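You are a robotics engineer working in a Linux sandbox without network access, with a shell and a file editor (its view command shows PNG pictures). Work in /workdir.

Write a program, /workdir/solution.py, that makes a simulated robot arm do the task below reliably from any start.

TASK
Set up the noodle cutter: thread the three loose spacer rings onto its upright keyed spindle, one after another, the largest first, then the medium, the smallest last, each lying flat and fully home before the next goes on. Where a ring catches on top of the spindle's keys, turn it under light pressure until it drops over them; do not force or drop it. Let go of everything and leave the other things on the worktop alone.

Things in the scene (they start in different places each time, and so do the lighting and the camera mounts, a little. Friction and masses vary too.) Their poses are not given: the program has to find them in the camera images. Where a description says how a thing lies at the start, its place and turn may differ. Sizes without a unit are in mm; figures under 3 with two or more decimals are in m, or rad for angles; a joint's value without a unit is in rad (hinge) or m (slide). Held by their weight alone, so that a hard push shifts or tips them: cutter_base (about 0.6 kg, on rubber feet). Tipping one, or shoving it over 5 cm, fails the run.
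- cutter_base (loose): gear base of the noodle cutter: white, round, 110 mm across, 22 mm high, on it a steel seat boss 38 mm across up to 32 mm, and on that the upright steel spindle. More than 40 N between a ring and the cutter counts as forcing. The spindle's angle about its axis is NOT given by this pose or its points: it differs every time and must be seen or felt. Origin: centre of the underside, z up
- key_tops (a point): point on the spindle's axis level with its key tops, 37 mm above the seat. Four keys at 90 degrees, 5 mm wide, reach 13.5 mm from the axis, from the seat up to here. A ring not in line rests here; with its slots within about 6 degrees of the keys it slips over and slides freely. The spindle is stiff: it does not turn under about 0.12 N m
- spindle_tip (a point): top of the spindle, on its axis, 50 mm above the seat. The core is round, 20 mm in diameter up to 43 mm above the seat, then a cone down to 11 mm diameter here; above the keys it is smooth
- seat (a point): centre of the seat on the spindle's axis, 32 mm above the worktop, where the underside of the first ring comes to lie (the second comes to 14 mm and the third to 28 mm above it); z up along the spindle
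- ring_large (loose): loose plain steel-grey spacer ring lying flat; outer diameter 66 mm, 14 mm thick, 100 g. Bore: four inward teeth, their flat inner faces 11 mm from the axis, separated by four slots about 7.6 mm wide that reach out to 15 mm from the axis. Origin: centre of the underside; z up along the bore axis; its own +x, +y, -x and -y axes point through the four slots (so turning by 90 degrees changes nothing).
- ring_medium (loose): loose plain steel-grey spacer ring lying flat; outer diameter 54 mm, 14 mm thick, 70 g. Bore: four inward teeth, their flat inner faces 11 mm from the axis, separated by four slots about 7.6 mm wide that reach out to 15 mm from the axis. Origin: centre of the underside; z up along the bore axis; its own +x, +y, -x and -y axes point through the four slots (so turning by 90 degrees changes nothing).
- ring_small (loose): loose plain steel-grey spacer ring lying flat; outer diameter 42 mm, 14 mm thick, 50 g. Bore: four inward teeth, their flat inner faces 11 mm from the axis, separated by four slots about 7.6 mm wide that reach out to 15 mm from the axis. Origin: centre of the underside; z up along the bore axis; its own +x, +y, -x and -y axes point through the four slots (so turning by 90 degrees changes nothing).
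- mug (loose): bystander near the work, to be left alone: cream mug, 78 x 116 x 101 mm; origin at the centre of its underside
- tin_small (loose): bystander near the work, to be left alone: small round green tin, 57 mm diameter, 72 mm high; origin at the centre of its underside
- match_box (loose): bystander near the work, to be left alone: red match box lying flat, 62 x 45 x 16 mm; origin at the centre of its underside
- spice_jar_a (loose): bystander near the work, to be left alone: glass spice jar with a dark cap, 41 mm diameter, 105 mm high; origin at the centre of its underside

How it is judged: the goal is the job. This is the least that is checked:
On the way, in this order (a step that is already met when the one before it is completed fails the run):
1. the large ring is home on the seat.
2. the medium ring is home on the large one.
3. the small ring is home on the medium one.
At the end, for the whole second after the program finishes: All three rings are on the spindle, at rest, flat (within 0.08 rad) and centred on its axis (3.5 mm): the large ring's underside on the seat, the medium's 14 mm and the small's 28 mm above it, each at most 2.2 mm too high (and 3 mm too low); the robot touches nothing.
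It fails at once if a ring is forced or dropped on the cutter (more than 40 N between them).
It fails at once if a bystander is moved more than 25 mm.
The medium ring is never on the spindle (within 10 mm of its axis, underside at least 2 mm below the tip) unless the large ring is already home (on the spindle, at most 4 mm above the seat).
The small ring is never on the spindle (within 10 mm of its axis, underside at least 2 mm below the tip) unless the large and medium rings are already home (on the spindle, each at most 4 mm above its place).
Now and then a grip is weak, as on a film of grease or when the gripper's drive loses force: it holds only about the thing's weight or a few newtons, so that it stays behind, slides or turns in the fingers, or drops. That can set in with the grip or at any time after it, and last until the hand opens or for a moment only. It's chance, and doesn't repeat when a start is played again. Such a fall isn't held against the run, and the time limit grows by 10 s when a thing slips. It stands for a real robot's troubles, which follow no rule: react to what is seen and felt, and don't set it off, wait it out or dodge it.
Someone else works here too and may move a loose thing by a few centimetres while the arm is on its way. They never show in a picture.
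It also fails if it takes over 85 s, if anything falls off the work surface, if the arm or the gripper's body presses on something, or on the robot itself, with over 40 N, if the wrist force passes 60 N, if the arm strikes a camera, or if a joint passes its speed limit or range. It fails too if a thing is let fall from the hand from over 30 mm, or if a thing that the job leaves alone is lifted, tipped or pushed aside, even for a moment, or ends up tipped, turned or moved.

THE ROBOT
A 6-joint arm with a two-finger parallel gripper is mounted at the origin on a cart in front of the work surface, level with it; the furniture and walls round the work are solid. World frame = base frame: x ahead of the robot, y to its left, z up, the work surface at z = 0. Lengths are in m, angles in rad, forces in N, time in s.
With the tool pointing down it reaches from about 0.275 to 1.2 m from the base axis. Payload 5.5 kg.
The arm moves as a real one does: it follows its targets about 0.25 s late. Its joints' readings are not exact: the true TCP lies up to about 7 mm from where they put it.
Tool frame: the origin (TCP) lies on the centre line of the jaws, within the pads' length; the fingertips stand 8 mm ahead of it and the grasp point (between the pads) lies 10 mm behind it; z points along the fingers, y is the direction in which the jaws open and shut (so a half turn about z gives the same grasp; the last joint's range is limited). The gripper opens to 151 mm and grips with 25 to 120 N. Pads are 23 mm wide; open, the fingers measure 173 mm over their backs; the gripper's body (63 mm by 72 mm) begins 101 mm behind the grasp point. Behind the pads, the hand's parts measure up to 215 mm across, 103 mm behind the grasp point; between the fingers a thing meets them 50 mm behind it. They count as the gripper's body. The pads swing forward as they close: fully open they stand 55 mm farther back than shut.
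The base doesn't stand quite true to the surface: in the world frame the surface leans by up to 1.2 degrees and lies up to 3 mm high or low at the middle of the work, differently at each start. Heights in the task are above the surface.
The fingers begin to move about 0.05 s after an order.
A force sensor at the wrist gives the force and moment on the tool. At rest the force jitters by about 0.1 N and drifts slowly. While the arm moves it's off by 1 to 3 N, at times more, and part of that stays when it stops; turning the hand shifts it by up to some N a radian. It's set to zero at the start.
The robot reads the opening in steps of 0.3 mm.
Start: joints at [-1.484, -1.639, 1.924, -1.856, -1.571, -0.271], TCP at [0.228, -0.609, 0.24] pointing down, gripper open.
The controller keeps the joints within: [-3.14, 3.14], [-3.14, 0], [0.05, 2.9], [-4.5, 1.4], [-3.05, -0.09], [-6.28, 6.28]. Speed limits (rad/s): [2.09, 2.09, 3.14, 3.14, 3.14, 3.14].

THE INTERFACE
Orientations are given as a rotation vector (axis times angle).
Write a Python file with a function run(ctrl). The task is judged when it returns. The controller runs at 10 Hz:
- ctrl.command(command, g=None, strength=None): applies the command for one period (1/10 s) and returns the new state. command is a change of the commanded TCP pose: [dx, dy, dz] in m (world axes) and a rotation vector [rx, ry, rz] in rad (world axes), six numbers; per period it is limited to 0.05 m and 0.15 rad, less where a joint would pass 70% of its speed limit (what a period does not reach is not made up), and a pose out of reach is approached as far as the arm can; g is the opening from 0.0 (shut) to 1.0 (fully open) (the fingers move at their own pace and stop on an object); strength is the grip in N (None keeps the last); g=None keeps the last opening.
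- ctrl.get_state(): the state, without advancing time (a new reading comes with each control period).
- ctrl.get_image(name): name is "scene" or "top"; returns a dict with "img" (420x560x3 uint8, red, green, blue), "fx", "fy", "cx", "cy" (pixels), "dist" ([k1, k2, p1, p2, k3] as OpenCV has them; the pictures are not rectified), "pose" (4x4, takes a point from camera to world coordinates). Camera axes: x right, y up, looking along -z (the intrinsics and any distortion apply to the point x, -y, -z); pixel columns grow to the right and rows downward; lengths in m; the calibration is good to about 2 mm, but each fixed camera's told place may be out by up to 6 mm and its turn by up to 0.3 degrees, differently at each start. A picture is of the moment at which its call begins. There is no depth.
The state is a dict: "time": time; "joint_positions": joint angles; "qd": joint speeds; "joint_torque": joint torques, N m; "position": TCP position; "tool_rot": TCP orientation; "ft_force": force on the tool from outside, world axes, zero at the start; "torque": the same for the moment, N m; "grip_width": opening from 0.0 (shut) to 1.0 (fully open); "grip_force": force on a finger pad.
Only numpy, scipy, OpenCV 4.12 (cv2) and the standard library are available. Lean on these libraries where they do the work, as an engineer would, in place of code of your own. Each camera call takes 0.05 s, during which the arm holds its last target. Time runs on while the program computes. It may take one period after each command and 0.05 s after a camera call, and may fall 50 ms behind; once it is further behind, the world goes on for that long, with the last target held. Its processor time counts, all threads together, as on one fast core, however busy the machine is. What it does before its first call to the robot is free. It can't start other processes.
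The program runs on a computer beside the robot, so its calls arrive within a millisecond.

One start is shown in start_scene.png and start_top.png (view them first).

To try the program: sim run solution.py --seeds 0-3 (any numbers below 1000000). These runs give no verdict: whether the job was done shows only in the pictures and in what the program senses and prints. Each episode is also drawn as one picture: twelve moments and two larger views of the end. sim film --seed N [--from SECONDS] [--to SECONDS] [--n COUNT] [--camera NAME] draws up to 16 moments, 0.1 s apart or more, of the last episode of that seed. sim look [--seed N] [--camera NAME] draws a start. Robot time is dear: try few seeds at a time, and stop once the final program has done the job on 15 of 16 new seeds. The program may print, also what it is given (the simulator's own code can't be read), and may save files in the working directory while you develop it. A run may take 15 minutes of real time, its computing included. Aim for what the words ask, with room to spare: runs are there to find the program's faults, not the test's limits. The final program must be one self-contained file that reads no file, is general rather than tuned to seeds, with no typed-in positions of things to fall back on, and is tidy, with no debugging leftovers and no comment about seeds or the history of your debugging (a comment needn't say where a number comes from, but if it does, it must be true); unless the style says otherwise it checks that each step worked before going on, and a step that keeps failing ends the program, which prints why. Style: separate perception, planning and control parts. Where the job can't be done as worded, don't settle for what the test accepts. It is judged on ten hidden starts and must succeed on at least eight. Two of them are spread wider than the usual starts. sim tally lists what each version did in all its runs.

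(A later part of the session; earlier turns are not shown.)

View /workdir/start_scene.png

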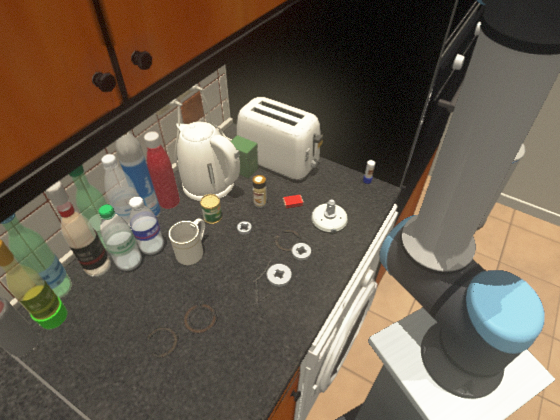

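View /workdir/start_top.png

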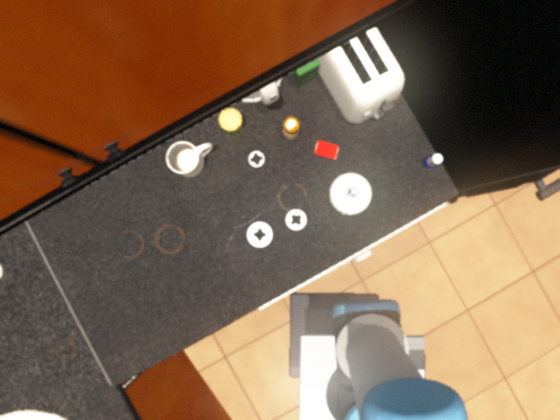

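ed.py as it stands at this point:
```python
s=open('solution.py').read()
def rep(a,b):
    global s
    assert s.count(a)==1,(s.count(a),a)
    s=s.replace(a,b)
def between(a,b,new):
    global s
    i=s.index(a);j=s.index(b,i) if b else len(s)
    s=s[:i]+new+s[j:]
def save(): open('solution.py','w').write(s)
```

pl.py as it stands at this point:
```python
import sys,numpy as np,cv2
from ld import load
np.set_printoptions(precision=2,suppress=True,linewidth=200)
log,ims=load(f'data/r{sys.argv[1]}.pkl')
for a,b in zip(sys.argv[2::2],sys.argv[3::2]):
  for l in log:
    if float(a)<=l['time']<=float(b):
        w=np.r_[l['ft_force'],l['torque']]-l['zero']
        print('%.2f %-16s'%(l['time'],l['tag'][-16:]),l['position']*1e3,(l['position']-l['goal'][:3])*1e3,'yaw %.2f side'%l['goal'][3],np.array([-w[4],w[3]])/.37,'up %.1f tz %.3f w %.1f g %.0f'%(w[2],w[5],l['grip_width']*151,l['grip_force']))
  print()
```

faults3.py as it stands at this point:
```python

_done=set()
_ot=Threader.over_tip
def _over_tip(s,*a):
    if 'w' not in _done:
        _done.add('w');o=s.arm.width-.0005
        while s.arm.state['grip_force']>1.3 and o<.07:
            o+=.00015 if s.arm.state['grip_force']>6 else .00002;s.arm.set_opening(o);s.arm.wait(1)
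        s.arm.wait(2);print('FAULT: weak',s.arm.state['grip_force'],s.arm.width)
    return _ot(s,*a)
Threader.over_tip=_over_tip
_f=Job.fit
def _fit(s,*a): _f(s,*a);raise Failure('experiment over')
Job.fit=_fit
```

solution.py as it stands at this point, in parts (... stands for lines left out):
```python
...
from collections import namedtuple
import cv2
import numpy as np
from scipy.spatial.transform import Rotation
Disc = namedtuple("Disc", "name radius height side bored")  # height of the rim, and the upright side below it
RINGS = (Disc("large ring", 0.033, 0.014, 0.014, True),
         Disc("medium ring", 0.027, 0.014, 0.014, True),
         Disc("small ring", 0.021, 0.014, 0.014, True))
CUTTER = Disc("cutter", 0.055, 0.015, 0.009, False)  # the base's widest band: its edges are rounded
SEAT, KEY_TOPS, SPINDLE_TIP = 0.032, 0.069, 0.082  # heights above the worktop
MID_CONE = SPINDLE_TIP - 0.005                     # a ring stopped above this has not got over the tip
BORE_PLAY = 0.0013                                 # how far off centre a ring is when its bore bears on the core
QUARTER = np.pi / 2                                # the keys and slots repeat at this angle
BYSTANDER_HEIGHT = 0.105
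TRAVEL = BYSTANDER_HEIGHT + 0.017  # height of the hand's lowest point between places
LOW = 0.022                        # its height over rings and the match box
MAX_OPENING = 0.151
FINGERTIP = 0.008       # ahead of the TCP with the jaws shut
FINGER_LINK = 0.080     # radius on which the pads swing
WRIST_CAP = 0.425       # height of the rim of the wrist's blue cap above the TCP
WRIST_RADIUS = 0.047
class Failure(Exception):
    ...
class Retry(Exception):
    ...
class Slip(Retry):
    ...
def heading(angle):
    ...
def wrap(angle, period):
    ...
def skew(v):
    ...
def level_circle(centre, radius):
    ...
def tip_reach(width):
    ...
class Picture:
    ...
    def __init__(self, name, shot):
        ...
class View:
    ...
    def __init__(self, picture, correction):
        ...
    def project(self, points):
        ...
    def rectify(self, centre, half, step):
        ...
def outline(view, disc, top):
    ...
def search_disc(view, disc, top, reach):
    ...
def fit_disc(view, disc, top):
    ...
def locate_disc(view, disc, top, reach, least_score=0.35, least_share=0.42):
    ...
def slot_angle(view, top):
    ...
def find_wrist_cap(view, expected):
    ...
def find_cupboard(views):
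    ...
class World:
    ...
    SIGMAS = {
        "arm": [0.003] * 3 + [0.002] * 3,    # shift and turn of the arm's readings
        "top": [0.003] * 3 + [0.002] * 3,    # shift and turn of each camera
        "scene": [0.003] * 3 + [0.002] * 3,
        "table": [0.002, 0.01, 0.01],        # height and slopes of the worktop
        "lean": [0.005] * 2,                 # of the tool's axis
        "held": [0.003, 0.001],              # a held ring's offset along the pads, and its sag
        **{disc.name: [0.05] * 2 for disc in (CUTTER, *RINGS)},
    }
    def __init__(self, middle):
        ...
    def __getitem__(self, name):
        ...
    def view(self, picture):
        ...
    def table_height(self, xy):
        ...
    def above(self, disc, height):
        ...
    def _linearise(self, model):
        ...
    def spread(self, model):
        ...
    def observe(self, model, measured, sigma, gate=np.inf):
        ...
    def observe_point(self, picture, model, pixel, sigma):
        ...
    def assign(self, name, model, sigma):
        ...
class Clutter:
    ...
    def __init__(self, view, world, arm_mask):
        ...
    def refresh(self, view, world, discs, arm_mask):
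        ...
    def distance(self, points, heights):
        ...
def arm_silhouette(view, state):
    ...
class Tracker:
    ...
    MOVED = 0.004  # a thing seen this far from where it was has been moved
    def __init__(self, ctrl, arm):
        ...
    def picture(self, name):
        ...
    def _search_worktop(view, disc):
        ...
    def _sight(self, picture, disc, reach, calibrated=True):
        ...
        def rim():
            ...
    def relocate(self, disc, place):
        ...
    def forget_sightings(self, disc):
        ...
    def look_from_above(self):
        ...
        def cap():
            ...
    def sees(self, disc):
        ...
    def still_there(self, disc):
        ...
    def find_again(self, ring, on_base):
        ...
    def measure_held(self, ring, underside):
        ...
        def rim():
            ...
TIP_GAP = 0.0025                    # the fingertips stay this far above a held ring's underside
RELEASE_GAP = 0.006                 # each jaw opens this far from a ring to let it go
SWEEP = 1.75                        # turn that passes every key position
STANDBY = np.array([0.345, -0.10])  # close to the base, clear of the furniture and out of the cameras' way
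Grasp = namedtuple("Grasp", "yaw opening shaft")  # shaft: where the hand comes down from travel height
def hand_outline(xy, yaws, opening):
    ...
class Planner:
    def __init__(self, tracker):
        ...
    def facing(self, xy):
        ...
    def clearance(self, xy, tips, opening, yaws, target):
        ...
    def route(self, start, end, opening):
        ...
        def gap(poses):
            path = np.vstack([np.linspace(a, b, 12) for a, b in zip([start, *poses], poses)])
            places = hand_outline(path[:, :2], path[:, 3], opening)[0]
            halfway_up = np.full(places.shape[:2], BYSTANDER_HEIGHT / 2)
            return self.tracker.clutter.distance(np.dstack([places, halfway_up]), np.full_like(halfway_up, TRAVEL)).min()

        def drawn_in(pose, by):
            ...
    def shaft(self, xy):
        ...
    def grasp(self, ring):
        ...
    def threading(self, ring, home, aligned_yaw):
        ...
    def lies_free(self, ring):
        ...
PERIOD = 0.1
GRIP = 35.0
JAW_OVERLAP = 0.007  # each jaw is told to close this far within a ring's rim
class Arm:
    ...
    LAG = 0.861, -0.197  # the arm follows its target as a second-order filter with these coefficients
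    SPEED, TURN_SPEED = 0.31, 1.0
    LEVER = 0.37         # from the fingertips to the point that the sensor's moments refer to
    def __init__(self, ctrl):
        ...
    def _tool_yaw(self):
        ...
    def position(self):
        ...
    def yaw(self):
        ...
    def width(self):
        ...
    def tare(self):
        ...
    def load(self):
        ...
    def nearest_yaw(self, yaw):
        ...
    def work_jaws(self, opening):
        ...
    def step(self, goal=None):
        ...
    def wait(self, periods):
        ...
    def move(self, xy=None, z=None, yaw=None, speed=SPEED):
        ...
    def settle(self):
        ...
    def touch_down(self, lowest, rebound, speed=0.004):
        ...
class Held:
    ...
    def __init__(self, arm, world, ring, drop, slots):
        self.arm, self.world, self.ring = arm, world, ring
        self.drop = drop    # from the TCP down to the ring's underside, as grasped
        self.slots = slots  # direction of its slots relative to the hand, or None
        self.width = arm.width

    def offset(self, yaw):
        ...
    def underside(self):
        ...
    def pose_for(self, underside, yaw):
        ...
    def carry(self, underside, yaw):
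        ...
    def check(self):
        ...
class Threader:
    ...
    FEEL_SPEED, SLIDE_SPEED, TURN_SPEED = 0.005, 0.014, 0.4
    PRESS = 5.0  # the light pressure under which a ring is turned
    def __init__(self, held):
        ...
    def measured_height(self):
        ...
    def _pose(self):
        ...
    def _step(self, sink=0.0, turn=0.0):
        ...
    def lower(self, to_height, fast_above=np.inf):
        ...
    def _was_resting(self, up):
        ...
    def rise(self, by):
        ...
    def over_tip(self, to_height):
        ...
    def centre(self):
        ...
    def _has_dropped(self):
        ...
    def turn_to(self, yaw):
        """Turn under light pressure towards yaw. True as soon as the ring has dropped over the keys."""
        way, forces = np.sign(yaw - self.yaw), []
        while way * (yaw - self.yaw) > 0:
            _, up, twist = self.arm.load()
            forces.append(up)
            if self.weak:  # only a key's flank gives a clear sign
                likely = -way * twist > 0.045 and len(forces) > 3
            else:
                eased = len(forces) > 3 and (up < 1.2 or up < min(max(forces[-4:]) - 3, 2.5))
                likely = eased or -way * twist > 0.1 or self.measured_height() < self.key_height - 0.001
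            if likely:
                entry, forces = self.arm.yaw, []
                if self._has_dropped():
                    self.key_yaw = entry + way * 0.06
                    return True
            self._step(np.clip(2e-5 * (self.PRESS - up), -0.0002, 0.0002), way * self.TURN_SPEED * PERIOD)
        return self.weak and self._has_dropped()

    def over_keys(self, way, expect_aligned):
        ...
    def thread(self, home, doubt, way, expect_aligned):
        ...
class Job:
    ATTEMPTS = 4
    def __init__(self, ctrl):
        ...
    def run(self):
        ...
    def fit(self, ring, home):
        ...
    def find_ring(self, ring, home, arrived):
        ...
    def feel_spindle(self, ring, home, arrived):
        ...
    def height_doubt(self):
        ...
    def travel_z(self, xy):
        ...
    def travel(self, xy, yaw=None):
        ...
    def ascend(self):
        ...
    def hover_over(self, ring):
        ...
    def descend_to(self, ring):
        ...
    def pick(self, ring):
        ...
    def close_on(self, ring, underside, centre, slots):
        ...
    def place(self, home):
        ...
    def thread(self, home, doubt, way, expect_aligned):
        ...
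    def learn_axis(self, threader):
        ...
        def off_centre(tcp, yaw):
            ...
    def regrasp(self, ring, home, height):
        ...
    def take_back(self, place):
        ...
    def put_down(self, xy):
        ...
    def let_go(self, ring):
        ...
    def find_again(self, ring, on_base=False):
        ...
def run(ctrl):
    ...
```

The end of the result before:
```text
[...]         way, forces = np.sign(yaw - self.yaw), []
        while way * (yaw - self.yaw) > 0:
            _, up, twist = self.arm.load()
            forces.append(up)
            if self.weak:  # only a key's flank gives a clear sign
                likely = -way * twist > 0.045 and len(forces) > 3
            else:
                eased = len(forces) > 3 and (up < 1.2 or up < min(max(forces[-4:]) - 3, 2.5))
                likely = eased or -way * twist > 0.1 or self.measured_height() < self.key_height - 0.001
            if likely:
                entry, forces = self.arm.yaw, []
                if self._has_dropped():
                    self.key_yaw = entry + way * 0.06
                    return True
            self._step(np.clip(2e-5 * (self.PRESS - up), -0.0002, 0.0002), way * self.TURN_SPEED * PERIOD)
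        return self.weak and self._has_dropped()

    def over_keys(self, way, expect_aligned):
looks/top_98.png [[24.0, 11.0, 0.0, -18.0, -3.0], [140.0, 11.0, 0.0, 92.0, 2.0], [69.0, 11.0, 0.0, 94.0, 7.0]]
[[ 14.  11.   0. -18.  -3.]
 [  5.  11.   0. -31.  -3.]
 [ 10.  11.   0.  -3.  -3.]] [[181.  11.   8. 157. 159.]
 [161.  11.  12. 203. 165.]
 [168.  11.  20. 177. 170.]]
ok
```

```bash
cd /workdir; python3 - <<'E'
from ed import *
rep("        self.width = arm.width\n","")
rep('''            halfway_up = np.full(places.shape[:2], BYSTANDER_HEIGHT / 2)
            return self.tracker.clutter.distance(np.dstack([places, halfway_up]), np.full_like(halfway_up, TRAVEL)).min()
''','''            near_foot = np.dstack([places, np.full(places.shape[:2], BYSTANDER_HEIGHT / 2)])
            return self.tracker.clutter.distance(near_foot, TRAVEL).min()
''')
rep('''            if self.weak:  # only a key's flank gives a clear sign
                likely = -way * twist > 0.045 and len(forces) > 3
''','''            on_flank = -way * twist > 0.045
            if self.weak:  # only a key's flank gives a clear sign
                likely = on_flank and len(forces) > 3
''')
rep("entry + way * 0.06","entry + way * (-0.1 if on_flank else 0.06)")
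save()
E
cat > faults3.py <<'E'

_done=set()
_ot=Threader.over_tip
def _over_tip(s,*a):
    if 't' not in _done:
        _done.add('t');s.shift=s.shift+[.005,.006];s.arm.move(s._pose()[:2]);s.arm.wait(3);s.arm.tare();print('FAULT: off the tip')
    return _ot(s,*a)
Threader.over_tip=_over_tip
_ok=Threader.over_keys
def _over_keys(s,*a):
    if 'r' not in _done: _done.add('r');s.centre();s.lower(s.key_height-.0025);raise Retry('injected')
    s.weak=True;print('FAULT: weak mode');return _ok(s,*a)
Threader.over_keys=_over_keys
_f=Job.fit
def _fit(s,*a): _f(s,*a);raise Failure('experiment over')
Job.fit=_fit
E
cat solution.py harness.py faults3.py > dev.py; sim run dev.py --seeds 7
```

```text
seed 7: ran (57.18 s, 0.23 s of it while the program computed)
  peaks (forces smoothed over 0.04 s; joint_speed as a share of its limit): {'wrist_N': 17.46, 'joint_speed': 0.4}
  printed:
    log 0737
      6.3-  7.6 touch_down 2.9
      7.6-  8.0 close_on large ring w64.8 F37 e[-1.5  0. ] at[600.4 237.2  12.1] yaw-0.12 shaft[-18.  -10.4]
     10.4- 10.4 measure_held innov[0.8 0.2 0. ] held[-1.7 -0. ]
    FAULT: off the tip
     11.9- 13.6 lower 80.8 shift[5. 6.] yaw-0.38
     14.3- 14.8 lower 81.2 shift[10.6  3.8] yaw-0.38
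     15.6- 16.1 lower 81.5 shift[-0.6  8.2] yaw-0.38
     16.9- 17.4 lower 81.8 shift[9.7 9.7] yaw-0.38
     18.2- 21.6 lower 68.2 shift[-0.4 -0. ] yaw-0.38
     21.6- 23.7 centre [-1.3 -0.1]
     23.7- 24.1 lower 68.1 shift[-1.5 -0.1] yaw-0.38
    large ring: injected
     28.3- 31.6 touch_down 12.2
     34.9- 34.9 relocate large ring [598.6 237.8  14. ] tcp[ 345.4 -100.1  131.6]
     38.7- 39.6 touch_down 2.9
     39.6- 40.8 close_on large ring w62.9 F39 e[-0.4  0. ] at[598.5 237.8  11.9] yaw-0.12 shaft[-17.   -9.8]
     43.2- 43.2 measure_held innov[ 0.1 -0.4  0. ] held[-0.4 -0. ]
     44.2- 49.3 lower None shift[-1.6 -0.6] yaw-0.38
     49.3- 52.6 lower 31.5 shift[-1.6 -0.6] yaw-0.38
     44.1- 52.6 thread e[ 0.7 -0. ] lean[-0.8 -0.4]
     53.5- 55.3 touch_down 53.2
     52.9- 55.3 feel_spindle large ring -0.1
    Stopped: experiment over.
seed 7 drawn, picture: /workdir/pics/film_25_7.png
1 run
```

```bash
cd /workdir; cat > faults3.py <<'E'

_ok=Threader.over_keys
def _over_keys(s,*a):
    s.weak=True;print('FAULT: weak mode');return _ok(s,*a)
Threader.over_keys=_over_keys
_f=Job.fit
def _fit(s,*a): _f(s,*a);raise Failure('experiment over')
Job.fit=_fit
E
python3 pl.py 0737 39.5 41 47.8 49.4 | cut -c1-160; cat solution.py harness.py faults3.py > dev.py; sim run dev.py --seeds 1; python3 pl.py 6556 15.5 18 | cut -c1-160
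```

```text
39.53 touch_down/move  [598.   237.7    7.61] [-0.05 -0.01 -0.07] yaw -0.12 side [ 1.56 -0.23] up -7.6 tz -0.006 w 88.0 g 0
39.63 touch_down       [598.19 237.75  11.3 ] [ 0.13  0.03 -0.22] yaw -0.12 side [ 1.53 -0.23] up -6.7 tz -0.007 w 88.0 g 0
39.73 close_on         [598.25 237.77  11.84] [0.19 0.06 0.32] yaw -0.12 side [ 1.59 -0.26] up -7.1 tz -0.005 w 81.6 g 0
39.83 close_on         [598.08 237.73  11.49] [ 0.03  0.02 -0.03] yaw -0.12 side [-3.28 -1.29] up 16.0 tz -0.111 w 65.9 g 16
39.93 close_on         [598.69 237.78  12.04] [0.64 0.06 0.52] yaw -0.12 side [ 0.95 -0.42] up 0.3 tz -0.008 w 64.8 g 37
40.03 close_on         [598.5  237.78  11.88] [0.44 0.07 0.36] yaw -0.12 side [ 2.   -0.03] up -3.2 tz 0.001 w 63.1 g 35
40.13 close_on         [598.23 237.73  11.63] [0.17 0.02 0.12] yaw -0.12 side [ 1.84 -0.05] up -6.8 tz -0.022 w 64.3 g 8
40.23 close_on         [598.18 237.75  11.6 ] [0.13 0.04 0.08] yaw -0.12 side [ 1.91 -0.03] up -6.6 tz -0.018 w 64.3 g 7
40.33 close_on         [598.1  237.72  11.54] [0.05 0.01 0.02] yaw -0.12 side [ 1.49 -0.26] up -7.2 tz -0.005 w 70.7 g 0
40.43 close_on         [598.06 237.72  11.51] [ 0.    0.01 -0.01] yaw -0.12 side [ 1.57 -0.23] up -7.4 tz -0.014 w 77.9 g 0
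40.53 close_on         [598.07 237.71  11.53] [ 0.01 -0.    0.01] yaw -0.12 side [ 1.54 -0.23] up -7.3 tz -0.003 w 77.9 g 0
40.63 close_on         [598.06 237.73  11.52] [0.   0.02 0.  ] yaw -0.12 side [ 1.58 -0.23] up -7.6 tz -0.008 w 71.5 g 0
40.73 close_on         [598.53 237.77  11.91] [0.47 0.06 0.4 ] yaw -0.12 side [ 1.39 -0.35] up -4.3 tz -0.004 w 62.9 g 38
40.83 close_on         [598.51 237.77  11.9 ] [0.45 0.06 0.38] yaw -0.12 side [ 1.57 -0.26] up -2.7 tz -0.001 w 62.9 g 39
40.93 move             [598.04 237.71  12.68] [-0.02 -0.    1.16] yaw -0.12 side [ 1.47 -0.22] up -11.0 tz -0.013 w 62.9 g 38

47.88 thread/lower     [530.03  33.64  78.51] [-0.09  0.04 -0.08] yaw -0.38 side [0.01 0.03] up -0.2 tz 0.001 w 62.9 g 38
47.98 thread/lower     [530.06  33.65  78.03] [-0.07  0.05 -0.06] yaw -0.38 side [-0.02  0.02] up -0.1 tz 0.008 w 62.9 g 38
48.08 thread/lower     [530.05  33.65  77.52] [-0.08  0.04 -0.08] yaw -0.38 side [-0.    0.03] up -0.0 tz 0.003 w 62.9 g 38
48.18 thread/lower     [530.03  33.67  76.99] [-0.11  0.05 -0.1 ] yaw -0.38 side [-0.04  0.04] up -0.0 tz 0.002 w 62.9 g 38
48.28 thread/lower     [530.06  33.66  76.52] [-0.08  0.05 -0.07] yaw -0.38 side [-0.1   0.05] up 0.3 tz 0.001 w 62.9 g 38
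48.38 thread/lower     [530.04  33.66  76.01] [-0.1   0.04 -0.08] yaw -0.38 side [-0.4 -0.3] up -0.0 tz 0.013 w 62.9 g 38
48.48 thread/lower     [529.99  33.61  75.48] [-0.16 -0.02 -0.12] yaw -0.38 side [-0.45 -0.36] up -0.0 tz 0.014 w 62.9 g 38
48.58 thread/lower     [529.85  33.48  75.  ] [-0.11 -0.01 -0.09] yaw -0.38 side [-0.27 -0.21] up 0.0 tz 0.015 w 62.9 g 38
48.68 thread/lower     [529.67  33.36  74.51] [-0.1   0.02 -0.08] yaw -0.38 side [-0.04 -0.01] up -0.3 tz 0.005 w 62.9 g 38
48.78 thread/lower     [529.5   33.24  74.01] [-0.08  0.05 -0.08] yaw -0.38 side [0.01 0.  ] up 0.4 tz -0.001 w 62.9 g 38
48.88 thread/lower     [529.5   33.23  73.52] [-0.09  0.04 -0.08] yaw -0.38 side [-0.    0.03] up 0.3 tz 0.005 w 62.9 g 38
48.98 thread/lower     [529.51  33.25  73.02] [-0.08  0.05 -0.08] yaw -0.38 side [0.01 0.05] up 0.4 tz 0.005 w 62.9 g 38
49.08 thread/lower     [529.52  33.26  72.52] [-0.08  0.06 -0.08] yaw -0.38 side [0.01 0.01] up 0.1 tz -0.002 w 62.9 g 38
49.18 thread/lower     [529.52  33.26  72.01] [-0.09  0.05 -0.08] yaw -0.38 side [0.01 0.02] up -0.0 tz -0.006 w 62.9 g 38
49.28 thread/lower     [529.53  33.26  71.52] [-0.08  0.04 -0.07] yaw -0.38 side [0.01 0.02] up 0.0 tz -0.001 w 62.9 g 38
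49.38 thread/lower     [529.56  33.26  70.95] [-0.05  0.04 -0.14] yaw -0.38 side [-0.    0.04] up 0.5 tz 0.001 w 62.9 g 38

seed 1: ran (26.05 s, 0.4 s of it while the program computed)
  peaks (forces smoothed over 0.04 s; joint_speed as a share of its limit): {'wrist_N': 13.28, 'joint_speed': 0.41}
  printed:
    log 6556
      5.8-  7.8 touch_down -0.1
      7.8-  8.2 close_on large ring w64.5 F36 e[-0.9  0. ] at[437.1 138.8   9.3] yaw-0.68 shaft[0. 0.]
      9.9- 10.0 measure_held innov[1.  0.3 0. ] held[-0.9 -0. ]
     10.9- 14.6 lower 69.7 shift[0. 0.] yaw-0.45
    FAULT: weak mode
     17.1- 17.9 lower None shift[1.  1.5] yaw-1.42
     14.6- 17.9 turn_to True yaw-1.42
     17.9- 21.6 lower 32.8 shift[1.4 1.9] yaw-1.40
    large ring: it slid in the fingers on the spindle
     10.8- 21.6 thread e[ 3.2 -0. ] lean[ 0.6 -0.5]
     22.4- 24.1 touch_down 54.2
     21.9- 24.1 feel_spindle large ring 0.2
    Stopped: experiment over.
seed 1 drawn, picture: /workdir/pics/film_26_1.png
1 run
15.55 thread/turn_to   [515.11  39.55  77.76] [ 0.33 -0.07  0.31] yaw -0.81 side [0.1  0.11] up 4.4 tz -0.002 w 64.5 g 38
15.65 thread/turn_to   [515.09  39.52  77.76] [ 0.34 -0.07  0.31] yaw -0.85 side [0.06 0.1 ] up 4.0 tz -0.008 w 64.5 g 38
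15.75 thread/turn_to   [515.03  39.5   77.72] [ 0.31 -0.07  0.28] yaw -0.89 side [0.08 0.41] up 3.5 tz -0.014 w 64.5 g 38
15.85 thread/turn_to   [514.98  39.54  77.69] [ 0.29 -0.01  0.27] yaw -0.93 side [0.11 0.96] up 4.3 tz -0.012 w 64.5 g 38
15.95 thread/turn_to   [514.94  39.56  77.63] [0.28 0.03 0.24] yaw -0.97 side [0.2  1.53] up 4.1 tz -0.005 w 64.5 g 38
16.05 thread/turn_to   [514.89  39.64  77.58] [0.25 0.13 0.21] yaw -1.01 side [0.31 2.02] up 3.0 tz -0.017 w 64.5 g 38
16.15 thread/turn_to   [514.8   39.88  77.49] [0.15 0.13 0.14] yaw -1.05 side [0.23 1.83] up 2.5 tz -0.016 w 64.5 g 38
16.25 thread/turn_to   [514.77  40.07  77.42] [0.12 0.1  0.11] yaw -1.09 side [0.2  1.33] up 1.8 tz -0.009 w 64.5 g 38
16.35 thread/turn_to   [514.72  40.31  77.34] [0.07 0.1  0.07] yaw -1.13 side [0.07 1.16] up 1.8 tz -0.009 w 64.5 g 38
16.45 thread/turn_to   [514.72  40.5   77.26] [0.06 0.06 0.06] yaw -1.17 side [0.61 0.8 ] up 1.2 tz -0.003 w 64.5 g 38
16.55 thread/turn_to   [514.77  40.71  77.22] [0.13 0.03 0.08] yaw -1.21 side [1.3  0.36] up 0.3 tz -0.009 w 64.5 g 38
16.65 thread/turn_to   [514.88  40.87  77.13] [ 0.12 -0.    0.07] yaw -1.25 side [1.49 0.06] up 0.3 tz -0.013 w 64.5 g 38
16.75 thread/turn_to   [515.05  40.93  76.99] [0.08 0.01 0.02] yaw -1.29 side [1.28 0.29] up 0.5 tz -0.007 w 64.5 g 38
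16.85 thread/turn_to   [515.28  40.96  76.92] [0.1  0.04 0.04] yaw -1.33 side [1.61 0.55] up -0.5 tz 0.007 w 64.5 g 38
16.95 thread/turn_to   [515.61  41.01  76.89] [0.22 0.04 0.1 ] yaw -1.37 side [2.52 0.85] up 0.8 tz 0.015 w 64.5 g 38
17.05 thread/turn_to   [515.85  41.06  76.82] [0.26 0.01 0.15] yaw -1.41 side [2.86 0.41] up 0.4 tz 0.043 w 64.5 g 38
17.15 thread/turn_to   [516.02  41.09  76.72] [ 0.22 -0.04  0.13] yaw -1.45 side [ 1.92 -0.18] up 0.4 tz 0.068 w 64.5 g 38
17.25 ad/turn_to/lower [516.18  41.11  76.62] [ 0.17 -0.05  0.12] yaw -1.49 side [ 0.82 -0.23] up 1.0 tz 0.092 w 64.5 g 38
17.35 ad/turn_to/lower [516.34  41.11  76.42] [ 0.07 -0.03  0.03] yaw -1.48 side [-0.17 -0.28] up 0.8 tz 0.084 w 64.5 g 38
17.45 ad/turn_to/lower [516.47  41.05  75.93] [-0.04 -0.02  0.  ] yaw -1.47 side [-1.07 -0.19] up 1.7 tz 0.077 w 64.5 g 38
17.55 ad/turn_to/lower [516.53  41.01  75.34] [-0.23  0.   -0.09] yaw -1.46 side [-1.59 -0.07] up 0.8 tz 0.059 w 64.5 g 38
17.65 ad/turn_to/lower [516.38  40.96  74.93] [-0.14 -0.01 -0.11] yaw -1.45 side [-0.57 -0.11] up 0.7 tz 0.044 w 64.5 g 38
17.75 ad/turn_to/lower [516.22  40.94  74.75] [-0.05 -0.01 -0.07] yaw -1.43 side [ 0.17 -0.06] up 0.7 tz 0.011 w 64.5 g 38
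17.85 ad/turn_to/lower [516.04  40.94  74.32] [0.   0.03 0.  ] yaw -1.42 side [0.76 0.08] up 0.5 tz 0.005 w 64.5 g 38
17.95 thread/lower     [515.92  40.88  73.77] [ 0.14  0.01 -0.05] yaw -1.42 side [1.18 0.24] up 0.5 tz 0.007 w 64.5 g 38
```

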